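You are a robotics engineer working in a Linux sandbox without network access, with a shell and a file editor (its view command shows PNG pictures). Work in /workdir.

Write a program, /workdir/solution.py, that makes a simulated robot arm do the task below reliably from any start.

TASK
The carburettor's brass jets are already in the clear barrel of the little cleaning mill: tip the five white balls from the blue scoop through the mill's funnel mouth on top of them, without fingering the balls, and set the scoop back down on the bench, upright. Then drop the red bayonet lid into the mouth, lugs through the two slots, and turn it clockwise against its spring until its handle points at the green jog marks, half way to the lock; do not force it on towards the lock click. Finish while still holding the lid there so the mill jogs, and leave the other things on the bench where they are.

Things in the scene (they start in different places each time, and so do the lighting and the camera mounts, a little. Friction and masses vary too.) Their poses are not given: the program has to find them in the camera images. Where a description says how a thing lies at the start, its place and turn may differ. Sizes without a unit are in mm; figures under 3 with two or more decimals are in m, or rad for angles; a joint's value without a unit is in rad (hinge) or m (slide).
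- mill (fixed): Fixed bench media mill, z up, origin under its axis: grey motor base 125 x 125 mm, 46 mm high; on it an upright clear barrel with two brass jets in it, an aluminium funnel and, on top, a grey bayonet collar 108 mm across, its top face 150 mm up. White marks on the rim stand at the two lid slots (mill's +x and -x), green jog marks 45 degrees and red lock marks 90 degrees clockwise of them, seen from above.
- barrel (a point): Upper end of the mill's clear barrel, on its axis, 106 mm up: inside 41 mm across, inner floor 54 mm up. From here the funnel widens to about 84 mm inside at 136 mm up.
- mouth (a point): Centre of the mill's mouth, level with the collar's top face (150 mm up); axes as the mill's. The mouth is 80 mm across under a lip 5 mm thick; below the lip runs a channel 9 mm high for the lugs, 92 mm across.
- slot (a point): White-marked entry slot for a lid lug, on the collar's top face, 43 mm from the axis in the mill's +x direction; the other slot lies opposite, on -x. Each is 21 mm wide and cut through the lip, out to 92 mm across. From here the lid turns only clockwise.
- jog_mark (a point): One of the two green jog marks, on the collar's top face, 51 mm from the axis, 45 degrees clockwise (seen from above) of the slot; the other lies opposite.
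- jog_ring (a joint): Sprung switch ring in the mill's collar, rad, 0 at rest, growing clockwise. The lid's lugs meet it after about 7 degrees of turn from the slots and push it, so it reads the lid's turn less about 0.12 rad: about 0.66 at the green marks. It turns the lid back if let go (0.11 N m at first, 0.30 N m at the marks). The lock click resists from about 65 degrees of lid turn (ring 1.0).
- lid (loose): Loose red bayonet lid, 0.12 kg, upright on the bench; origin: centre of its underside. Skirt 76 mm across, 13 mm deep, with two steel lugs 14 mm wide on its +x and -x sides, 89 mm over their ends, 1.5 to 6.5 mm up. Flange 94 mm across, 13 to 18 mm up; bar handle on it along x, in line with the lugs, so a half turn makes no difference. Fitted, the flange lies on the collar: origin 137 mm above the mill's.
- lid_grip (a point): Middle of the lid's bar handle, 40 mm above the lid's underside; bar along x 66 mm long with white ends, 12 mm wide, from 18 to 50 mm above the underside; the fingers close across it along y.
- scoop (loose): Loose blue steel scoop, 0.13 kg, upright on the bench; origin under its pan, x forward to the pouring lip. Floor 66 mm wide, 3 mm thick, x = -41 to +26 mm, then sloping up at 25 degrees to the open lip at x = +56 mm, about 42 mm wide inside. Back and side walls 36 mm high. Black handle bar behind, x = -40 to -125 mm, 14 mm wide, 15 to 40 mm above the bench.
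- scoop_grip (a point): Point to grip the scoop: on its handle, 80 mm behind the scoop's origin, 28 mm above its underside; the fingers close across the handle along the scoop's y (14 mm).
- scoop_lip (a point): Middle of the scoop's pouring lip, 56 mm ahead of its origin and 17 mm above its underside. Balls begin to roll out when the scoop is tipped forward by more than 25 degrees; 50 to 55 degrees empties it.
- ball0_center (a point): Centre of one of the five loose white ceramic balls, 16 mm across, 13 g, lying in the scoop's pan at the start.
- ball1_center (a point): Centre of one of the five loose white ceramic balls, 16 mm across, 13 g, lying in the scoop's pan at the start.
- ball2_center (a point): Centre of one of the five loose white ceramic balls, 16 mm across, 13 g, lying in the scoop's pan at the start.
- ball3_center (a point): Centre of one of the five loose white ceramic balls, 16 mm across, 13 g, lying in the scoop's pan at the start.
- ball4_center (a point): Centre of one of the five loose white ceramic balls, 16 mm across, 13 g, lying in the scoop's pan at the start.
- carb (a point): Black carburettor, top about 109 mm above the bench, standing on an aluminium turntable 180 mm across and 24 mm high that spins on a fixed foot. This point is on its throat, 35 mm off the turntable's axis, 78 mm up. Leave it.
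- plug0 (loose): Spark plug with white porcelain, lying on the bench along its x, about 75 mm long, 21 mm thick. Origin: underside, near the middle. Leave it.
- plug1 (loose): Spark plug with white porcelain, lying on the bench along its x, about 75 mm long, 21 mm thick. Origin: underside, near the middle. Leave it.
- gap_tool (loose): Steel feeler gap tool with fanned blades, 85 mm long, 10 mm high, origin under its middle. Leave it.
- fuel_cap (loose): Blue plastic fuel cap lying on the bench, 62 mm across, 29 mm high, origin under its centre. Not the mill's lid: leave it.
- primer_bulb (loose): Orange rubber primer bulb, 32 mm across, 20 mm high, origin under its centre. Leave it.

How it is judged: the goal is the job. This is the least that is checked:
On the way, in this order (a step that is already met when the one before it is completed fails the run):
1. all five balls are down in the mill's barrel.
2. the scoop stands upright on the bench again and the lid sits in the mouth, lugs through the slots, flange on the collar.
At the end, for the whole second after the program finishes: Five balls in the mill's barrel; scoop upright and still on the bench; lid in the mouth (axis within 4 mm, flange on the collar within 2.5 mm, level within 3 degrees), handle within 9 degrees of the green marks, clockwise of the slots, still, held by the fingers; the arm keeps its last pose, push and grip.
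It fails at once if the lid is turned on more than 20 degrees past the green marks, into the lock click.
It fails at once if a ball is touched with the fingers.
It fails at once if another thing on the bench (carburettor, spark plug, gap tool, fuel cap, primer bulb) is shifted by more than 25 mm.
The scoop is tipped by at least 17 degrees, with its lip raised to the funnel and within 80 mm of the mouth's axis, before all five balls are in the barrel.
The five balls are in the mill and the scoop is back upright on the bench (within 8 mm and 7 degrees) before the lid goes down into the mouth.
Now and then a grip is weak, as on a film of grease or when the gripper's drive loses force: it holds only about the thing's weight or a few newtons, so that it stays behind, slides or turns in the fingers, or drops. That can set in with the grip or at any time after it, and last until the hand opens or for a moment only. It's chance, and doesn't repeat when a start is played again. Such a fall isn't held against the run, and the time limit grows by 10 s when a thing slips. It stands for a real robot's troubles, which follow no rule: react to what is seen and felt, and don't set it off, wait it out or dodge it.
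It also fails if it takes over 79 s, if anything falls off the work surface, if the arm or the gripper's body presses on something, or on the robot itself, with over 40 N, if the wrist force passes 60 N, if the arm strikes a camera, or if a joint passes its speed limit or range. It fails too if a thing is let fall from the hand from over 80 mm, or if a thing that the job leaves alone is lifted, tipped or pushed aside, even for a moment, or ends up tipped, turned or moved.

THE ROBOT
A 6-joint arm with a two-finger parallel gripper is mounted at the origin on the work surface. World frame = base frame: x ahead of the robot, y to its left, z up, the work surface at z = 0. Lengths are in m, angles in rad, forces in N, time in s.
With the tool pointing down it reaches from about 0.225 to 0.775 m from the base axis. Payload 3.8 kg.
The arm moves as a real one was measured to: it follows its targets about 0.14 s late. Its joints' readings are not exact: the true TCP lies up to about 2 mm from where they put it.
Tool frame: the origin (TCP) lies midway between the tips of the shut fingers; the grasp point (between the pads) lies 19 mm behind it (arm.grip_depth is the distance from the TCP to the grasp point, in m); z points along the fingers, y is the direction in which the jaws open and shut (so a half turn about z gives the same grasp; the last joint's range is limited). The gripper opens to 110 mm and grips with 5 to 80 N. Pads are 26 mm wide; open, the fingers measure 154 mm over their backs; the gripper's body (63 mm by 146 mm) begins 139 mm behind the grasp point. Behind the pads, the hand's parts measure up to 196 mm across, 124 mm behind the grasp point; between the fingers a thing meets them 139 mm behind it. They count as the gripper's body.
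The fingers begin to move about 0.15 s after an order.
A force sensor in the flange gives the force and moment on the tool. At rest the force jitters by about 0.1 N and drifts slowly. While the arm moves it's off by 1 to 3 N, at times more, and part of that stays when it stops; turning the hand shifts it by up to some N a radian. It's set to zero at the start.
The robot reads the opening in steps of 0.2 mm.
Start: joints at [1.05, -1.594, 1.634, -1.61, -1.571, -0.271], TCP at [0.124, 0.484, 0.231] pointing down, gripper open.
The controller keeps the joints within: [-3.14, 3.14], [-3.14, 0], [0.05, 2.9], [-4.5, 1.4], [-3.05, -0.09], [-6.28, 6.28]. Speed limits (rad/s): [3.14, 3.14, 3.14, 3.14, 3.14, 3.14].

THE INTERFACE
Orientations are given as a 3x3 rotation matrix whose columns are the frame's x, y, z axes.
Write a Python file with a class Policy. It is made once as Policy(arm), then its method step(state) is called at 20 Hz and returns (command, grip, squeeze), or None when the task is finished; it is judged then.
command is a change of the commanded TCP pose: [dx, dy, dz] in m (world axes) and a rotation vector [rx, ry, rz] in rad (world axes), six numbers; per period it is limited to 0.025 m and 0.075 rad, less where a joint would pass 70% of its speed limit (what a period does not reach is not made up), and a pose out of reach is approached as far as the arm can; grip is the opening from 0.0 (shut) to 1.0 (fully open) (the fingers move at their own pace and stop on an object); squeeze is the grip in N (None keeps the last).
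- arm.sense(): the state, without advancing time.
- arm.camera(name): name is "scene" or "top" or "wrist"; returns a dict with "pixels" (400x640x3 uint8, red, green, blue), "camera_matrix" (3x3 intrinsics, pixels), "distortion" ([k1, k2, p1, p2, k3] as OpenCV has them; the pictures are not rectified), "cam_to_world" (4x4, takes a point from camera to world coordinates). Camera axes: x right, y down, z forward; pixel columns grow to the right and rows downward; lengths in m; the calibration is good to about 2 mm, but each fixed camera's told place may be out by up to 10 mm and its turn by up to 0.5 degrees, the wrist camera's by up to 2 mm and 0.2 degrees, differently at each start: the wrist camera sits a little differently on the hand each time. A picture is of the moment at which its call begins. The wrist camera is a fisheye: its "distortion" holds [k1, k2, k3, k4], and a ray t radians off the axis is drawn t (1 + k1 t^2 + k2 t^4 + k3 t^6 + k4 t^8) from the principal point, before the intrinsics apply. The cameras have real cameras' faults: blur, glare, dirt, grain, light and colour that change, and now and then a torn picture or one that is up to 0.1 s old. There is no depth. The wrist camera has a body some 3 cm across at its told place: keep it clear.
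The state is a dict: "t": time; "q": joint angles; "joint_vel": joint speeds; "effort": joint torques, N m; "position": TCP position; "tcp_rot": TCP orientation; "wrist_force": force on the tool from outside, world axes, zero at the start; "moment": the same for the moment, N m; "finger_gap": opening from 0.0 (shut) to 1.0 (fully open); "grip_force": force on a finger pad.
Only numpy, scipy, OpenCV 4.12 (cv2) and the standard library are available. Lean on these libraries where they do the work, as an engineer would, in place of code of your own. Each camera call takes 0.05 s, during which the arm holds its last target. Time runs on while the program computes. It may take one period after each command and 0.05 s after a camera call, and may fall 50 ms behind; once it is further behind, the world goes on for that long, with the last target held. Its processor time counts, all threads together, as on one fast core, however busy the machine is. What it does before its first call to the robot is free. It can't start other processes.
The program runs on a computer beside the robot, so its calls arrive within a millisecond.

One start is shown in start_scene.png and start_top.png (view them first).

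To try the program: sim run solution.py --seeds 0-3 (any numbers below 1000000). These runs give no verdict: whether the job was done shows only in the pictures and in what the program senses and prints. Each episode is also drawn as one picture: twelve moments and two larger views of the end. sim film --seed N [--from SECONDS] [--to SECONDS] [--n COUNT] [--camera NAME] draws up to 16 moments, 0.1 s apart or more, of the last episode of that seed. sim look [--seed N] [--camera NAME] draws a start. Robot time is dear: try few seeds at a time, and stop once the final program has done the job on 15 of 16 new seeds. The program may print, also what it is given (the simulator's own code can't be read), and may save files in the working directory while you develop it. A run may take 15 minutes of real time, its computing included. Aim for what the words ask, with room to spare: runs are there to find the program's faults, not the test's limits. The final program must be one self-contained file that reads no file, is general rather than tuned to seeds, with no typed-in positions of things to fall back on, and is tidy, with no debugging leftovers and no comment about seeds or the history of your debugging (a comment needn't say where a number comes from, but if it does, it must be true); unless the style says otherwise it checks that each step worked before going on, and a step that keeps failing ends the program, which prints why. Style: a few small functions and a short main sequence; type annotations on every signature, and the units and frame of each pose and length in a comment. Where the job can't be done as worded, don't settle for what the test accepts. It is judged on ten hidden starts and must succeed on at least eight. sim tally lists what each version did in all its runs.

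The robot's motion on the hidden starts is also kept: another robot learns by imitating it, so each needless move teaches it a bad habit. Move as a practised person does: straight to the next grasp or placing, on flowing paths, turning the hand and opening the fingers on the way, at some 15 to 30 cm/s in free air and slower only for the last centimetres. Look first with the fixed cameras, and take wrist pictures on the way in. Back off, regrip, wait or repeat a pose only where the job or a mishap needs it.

View /workdir/start_scene.png

View /workdir/start_top.png

```bash
cd /workdir; ls -la; sim --help; sim run --help; sim look --help; sim film --help; nproc; python3 -c "import scipy,numpy,cv2;print(scipy.__version__,numpy.__version__,cv2.__version__)"; python3 -c "import matplotlib"
```

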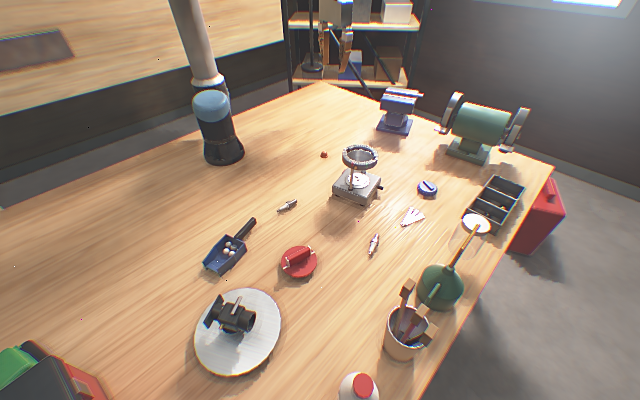

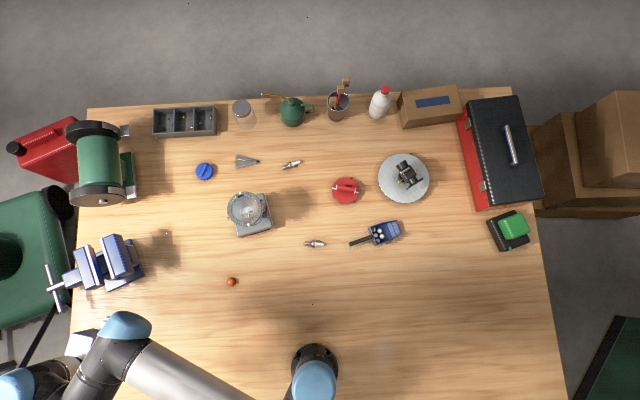

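```text
total 688
drwxr-xr-x  3 agent agent   4096 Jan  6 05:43 .
drwxr-xr-x 23 root  root    4096 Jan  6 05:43 ..
drwxr-xr-x  2 agent agent   4096 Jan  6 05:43 pics
-rw-r--r--  1 agent agent 346798 Jan  1  1970 start_scene.png
-rw-r--r--  1 agent agent 341924 Jan  1  1970 start_top.png
usage: sim [-h] {run,look,film,tally} ...

positional arguments:
  {run,look,film,tally}

options:
  -h, --help            show this help message and exit
usage: sim run [-h] [--seeds SEEDS] [--film] program

positional arguments:
  program

options:
  -h, --help     show this help message and exit
  --seeds SEEDS
  --film
usage: sim look [-h] [--seed SEED] [--camera CAMERA]

options:
  -h, --help       show this help message and exit
  --seed SEED
  --camera CAMERA
usage: sim film [-h] [--seed SEED] [--from START] [--to STOP] [--n N]
                [--camera CAMERA]

options:
  -h, --help       show this help message and exit
  --seed SEED
  --from START
  --to STOP
  --n N
  --camera CAMERA
4
1.16.1 2.3.5 4.12.0
Traceback (most recent call last):
  File "<string>", line 1, in <module>
    import matplotlib
ModuleNotFoundError: No module named 'matplotlib'
```

```bash
cd /workdir; for s in 0 1 2 3 4 5 6 7; do sim look --seed $s --camera top; done; sim look --seed 0 --camera wrist; ls pics; sim tally
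```

```text
picture: /workdir/pics/look_1.png
picture: /workdir/pics/look_2.png
picture: /workdir/pics/look_3.png
picture: /workdir/pics/look_4.png
picture: /workdir/pics/look_5.png
picture: /workdir/pics/look_6.png
picture: /workdir/pics/look_7.png
picture: /workdir/pics/look_8.png
picture: /workdir/pics/look_9.png
look_1.png
look_2.png
look_3.png
look_4.png
look_5.png
look_6.png
look_7.png
look_8.png
look_9.png
no runs yet
```

```bash
cd /workdir; python3 -c "
import cv2,numpy as np
ims=[cv2.imread(f'pics/look_{i}.png') for i in range(1,10)]
print([i.shape for i in ims])
cv2.imwrite('m.png',np.vstack([np.hstack(ims[i*3:i*3+3]) for i in range(3)]))"
```

View /workdir/m.png

```text
[(400, 640, 3), (400, 640, 3), (400, 640, 3), (400, 640, 3), (400, 640, 3), (400, 640, 3), (400, 640, 3), (400, 640, 3), (400, 640, 3)]
```

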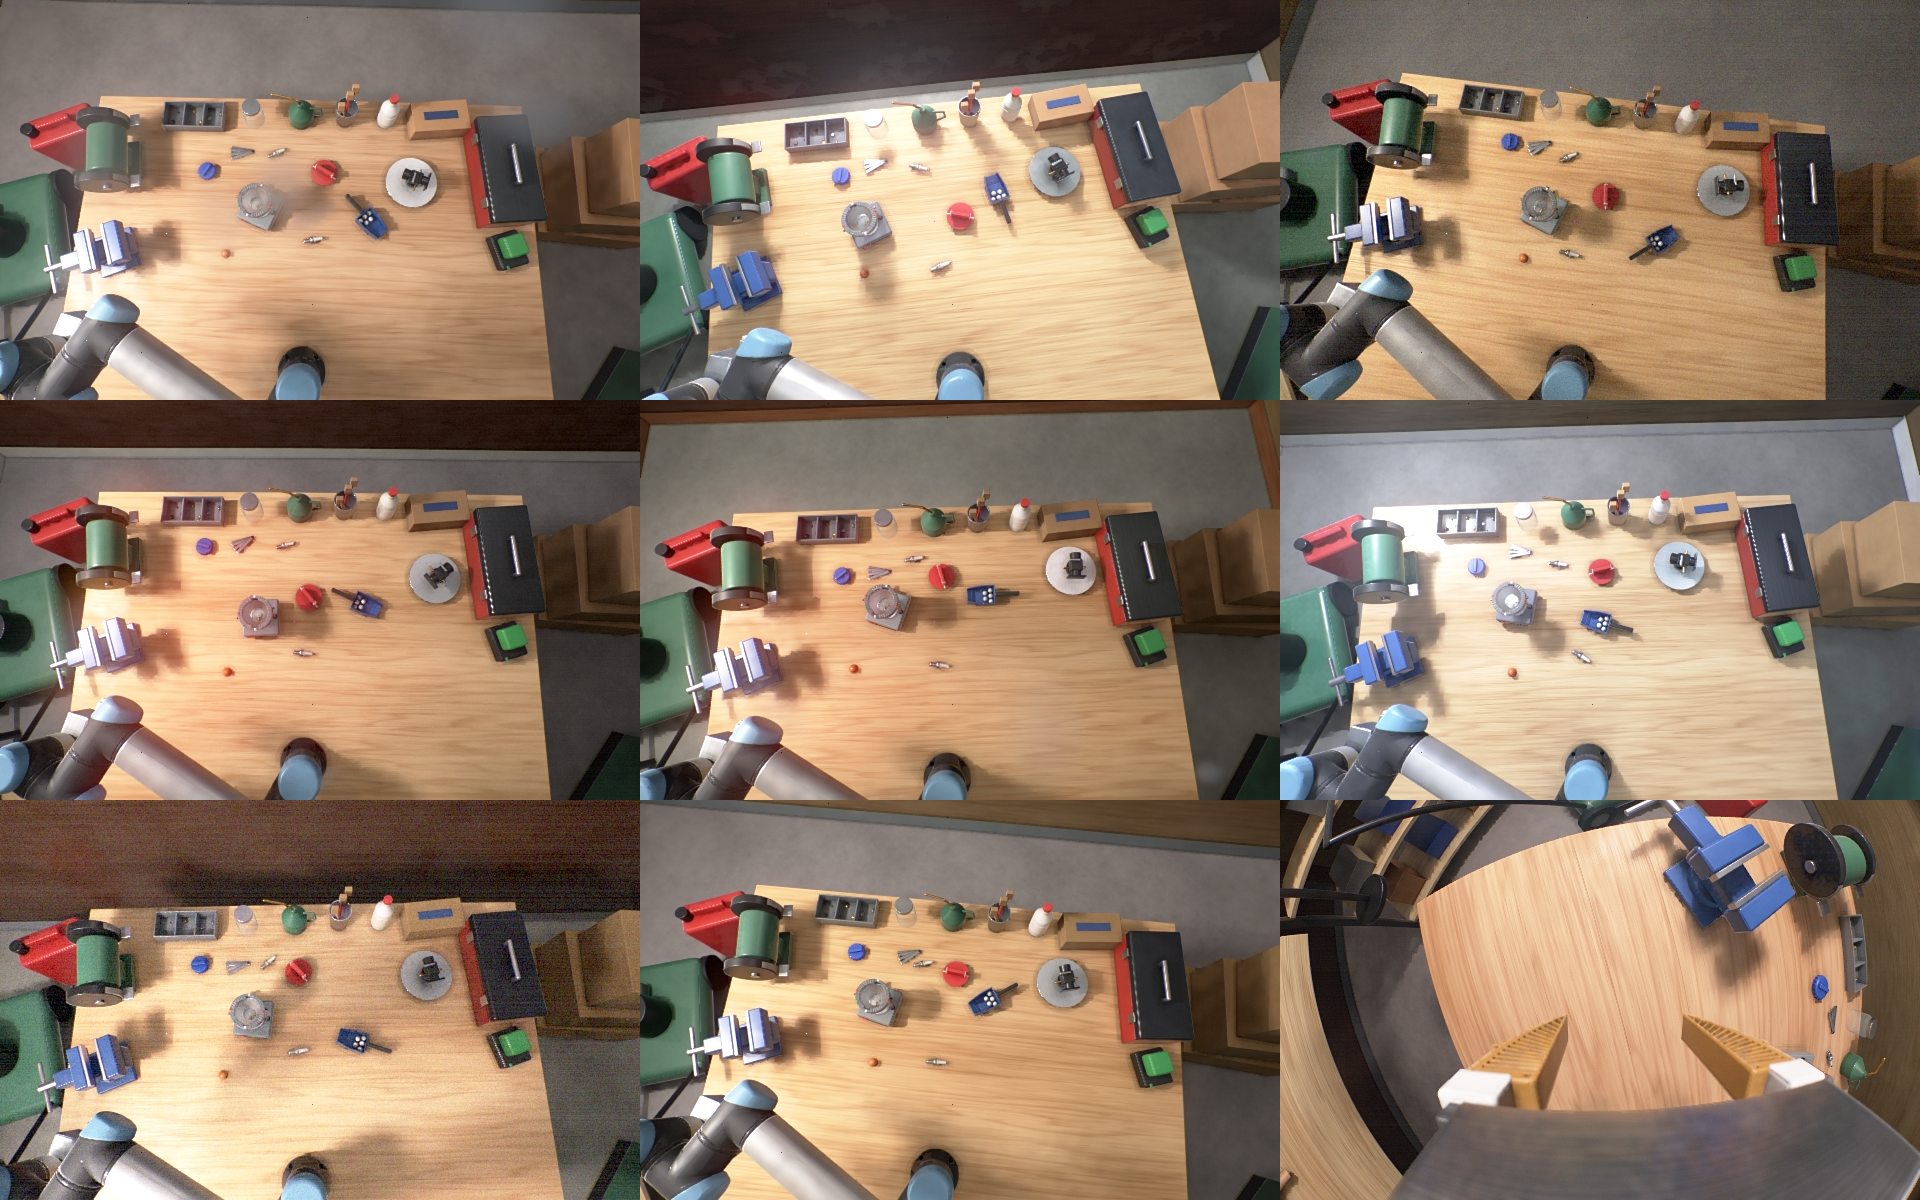

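```bash
cd /workdir; mkdir -p data; cat > probe0.py <<'E'
import numpy as np, pickle, time, os
class Policy:
    def __init__(s, arm):
        s.arm=arm
    def step(s, st):
        d={n:[s.arm.camera(n) for _ in range(2)] for n in ('top','scene','wrist')}
        d['st']=st
        k=len(os.listdir('/workdir/data'))
        pickle.dump(d,open(f'/workdir/data/start_{k}.pkl','wb'))
        np.set_printoptions(precision=4,suppress=True)
        if k==0:
            print(st, s.arm.grip_depth, [a for a in dir(s.arm) if a[0]!='_'])
        for n in ('top','scene','wrist'):
            print(n,{a:b for a,b in d[n][0].items() if a!='pixels'})
        T=np.eye(4);T[:3,:3]=st['tcp_rot'];T[:3,3]=st['position']
        print(np.linalg.inv(T)@d['wrist'][0]['cam_to_world'])
        return None
E
time sim run probe0.py --seeds 0-1; ls data pics
```

```text
seed 0: ran (1.6 s)
  peaks (forces smoothed over 0.04 s; joint_speed as a share of its limit): {'wrist_N': 0.03, 'joint_speed': 0.0}
  printed:
    {'t': 0.0, 'q': array([ 1.0497, -1.5943,  1.6338, -1.6103, -1.5708, -0.2713]), 'joint_vel': array([-0.    , -0.0002, -0.0008, -0.0006, -0.0007, -0.0003]), 'effort': array([  0.0085, -23.5118, -24.5647,  -2.819 ,  -0.0005,   0.0038]), 'position': array([0.1236, 0.4845, 0.2311]), 'tcp_rot': array([[-0.2472, -0.969 , -0.    ],
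           [-0.969 ,  0.2472, -0.    ],
           [ 0.    ,  0.    , -1.    ]]), 'wrist_force': array([0., 0., 0.]), 'moment': array([-0.0001, -0.001 ,  0.0006]), 'grip_force': 0.0, 'finger_gap': 0.9991764705882352} 0.0189 ['MotionError', 'camera', 'grip_depth', 'sense']
    top {'camera_matrix': array([[361.7583,   0.    , 316.2333],
           [  0.    , 361.3083, 201.15  ],
           [  0.    ,   0.    ,   1.    ]]), 'distortion': array([-0.0552,  0.0623, -0.0002,  0.0015, -0.0211]), 'cam_to_world': array([[ 0.0189, -0.9758,  0.2178,  0.2828],
           [-0.9998, -0.0192,  0.0008, -0.0363],
           [ 0.0034, -0.2178, -0.976 ,  1.2401],
           [ 0.    ,  0.    ,  0.    ,  1.    ]])}
    scene {'camera_matrix': array([[276.8148,   0.    , 319.5   ],
           [  0.    , 276.8148, 199.5   ],
           [  0.    ,   0.    ,   1.    ]]), 'distortion': array([ 0.001 , -0.0002,  0.    ,  0.    ,  0.    ]), 'cam_to_world': array([[ 0.7216,  0.4932, -0.4858,  0.8944],
           [ 0.6923, -0.5091,  0.5114, -0.4288],
           [ 0.0049, -0.7053, -0.7089,  0.647 ],
           [ 0.    ,  0.    ,  0.    ,  1.    ]])}
    wrist {'camera_matrix': array([[247.504,   0.   , 319.032],
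           [  0.   , 247.604, 202.932],
           [  0.   ,   0.   ,   1.   ]]), 'distortion': array([-0.0203, -0.0004, -0.0003, -0.0003]), 'cam_to_world': array([[ 0.9692, -0.2407, -0.0515,  0.1164],
           [-0.2462, -0.9478, -0.2026,  0.5579],
           [-0.0001,  0.209 , -0.9779,  0.452 ],
           [ 0.    ,  0.    ,  0.    ,  1.    ]])}
    [[-0.0011  0.9779  0.209  -0.0694]
     [-1.     -0.001  -0.0002  0.0251]
     [ 0.0001 -0.209   0.9779 -0.2209]
     [ 0.      0.      0.      1.    ]]
seed 1: ran (1.6 s)
  peaks (forces smoothed over 0.04 s; joint_speed as a share of its limit): {'wrist_N': 0.03, 'joint_speed': 0.0}
  printed:
    top {'camera_matrix': array([[361.7583,   0.    , 316.2333],
           [  0.    , 361.3083, 201.15  ],
           [  0.    ,   0.    ,   1.    ]]), 'distortion': array([-0.0552,  0.0623, -0.0002,  0.0015, -0.0211]), 'cam_to_world': array([[-0.1107, -0.9682,  0.2246,  0.2772],
           [-0.9938,  0.1087, -0.0213, -0.0141],
           [-0.0038, -0.2255, -0.9742,  1.2189],
           [ 0.    ,  0.    ,  0.    ,  1.    ]])}
    scene {'camera_matrix': array([[276.8148,   0.    , 319.5   ],
           [  0.    , 276.8148, 199.5   ],
           [  0.    ,   0.    ,   1.    ]]), 'distortion': array([ 0.001 , -0.0002,  0.    ,  0.    ,  0.    ]), 'cam_to_world': array([[ 0.7499,  0.488 , -0.4467,  0.8803],
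           [ 0.6615, -0.5641,  0.4942, -0.4068],
           [-0.0108, -0.6661, -0.7458,  0.6436],
           [ 0.    ,  0.    ,  0.    ,  1.    ]])}
    wrist {'camera_matrix': array([[247.504,   0.   , 319.032],
           [  0.   , 247.604, 202.932],
           [  0.   ,   0.   ,   1.   ]]), 'distortion': array([-0.0203, -0.0004, -0.0003, -0.0003]), 'cam_to_world': array([[ 0.9692, -0.2407, -0.0515,  0.1164],
           [-0.2462, -0.9478, -0.2026,  0.5579],
           [-0.0001,  0.209 , -0.9779,  0.452 ],
           [ 0.    ,  0.    ,  0.    ,  1.    ]])}
    [[-0.0011  0.9779  0.209  -0.0693]
     [-1.     -0.0011 -0.0002  0.0251]
     [ 0.0001 -0.209   0.9779 -0.2209]
     [ 0.      0.      0.      1.    ]]
2 run
data:
start_0.pkl
start_1.pkl

pics:
look_1.png
look_2.png
look_3.png
look_4.png
look_5.png
look_6.png
look_7.png
look_8.png
look_9.png

real	0m4.817s
user	0m0.033s
sys	0m0.008s
```

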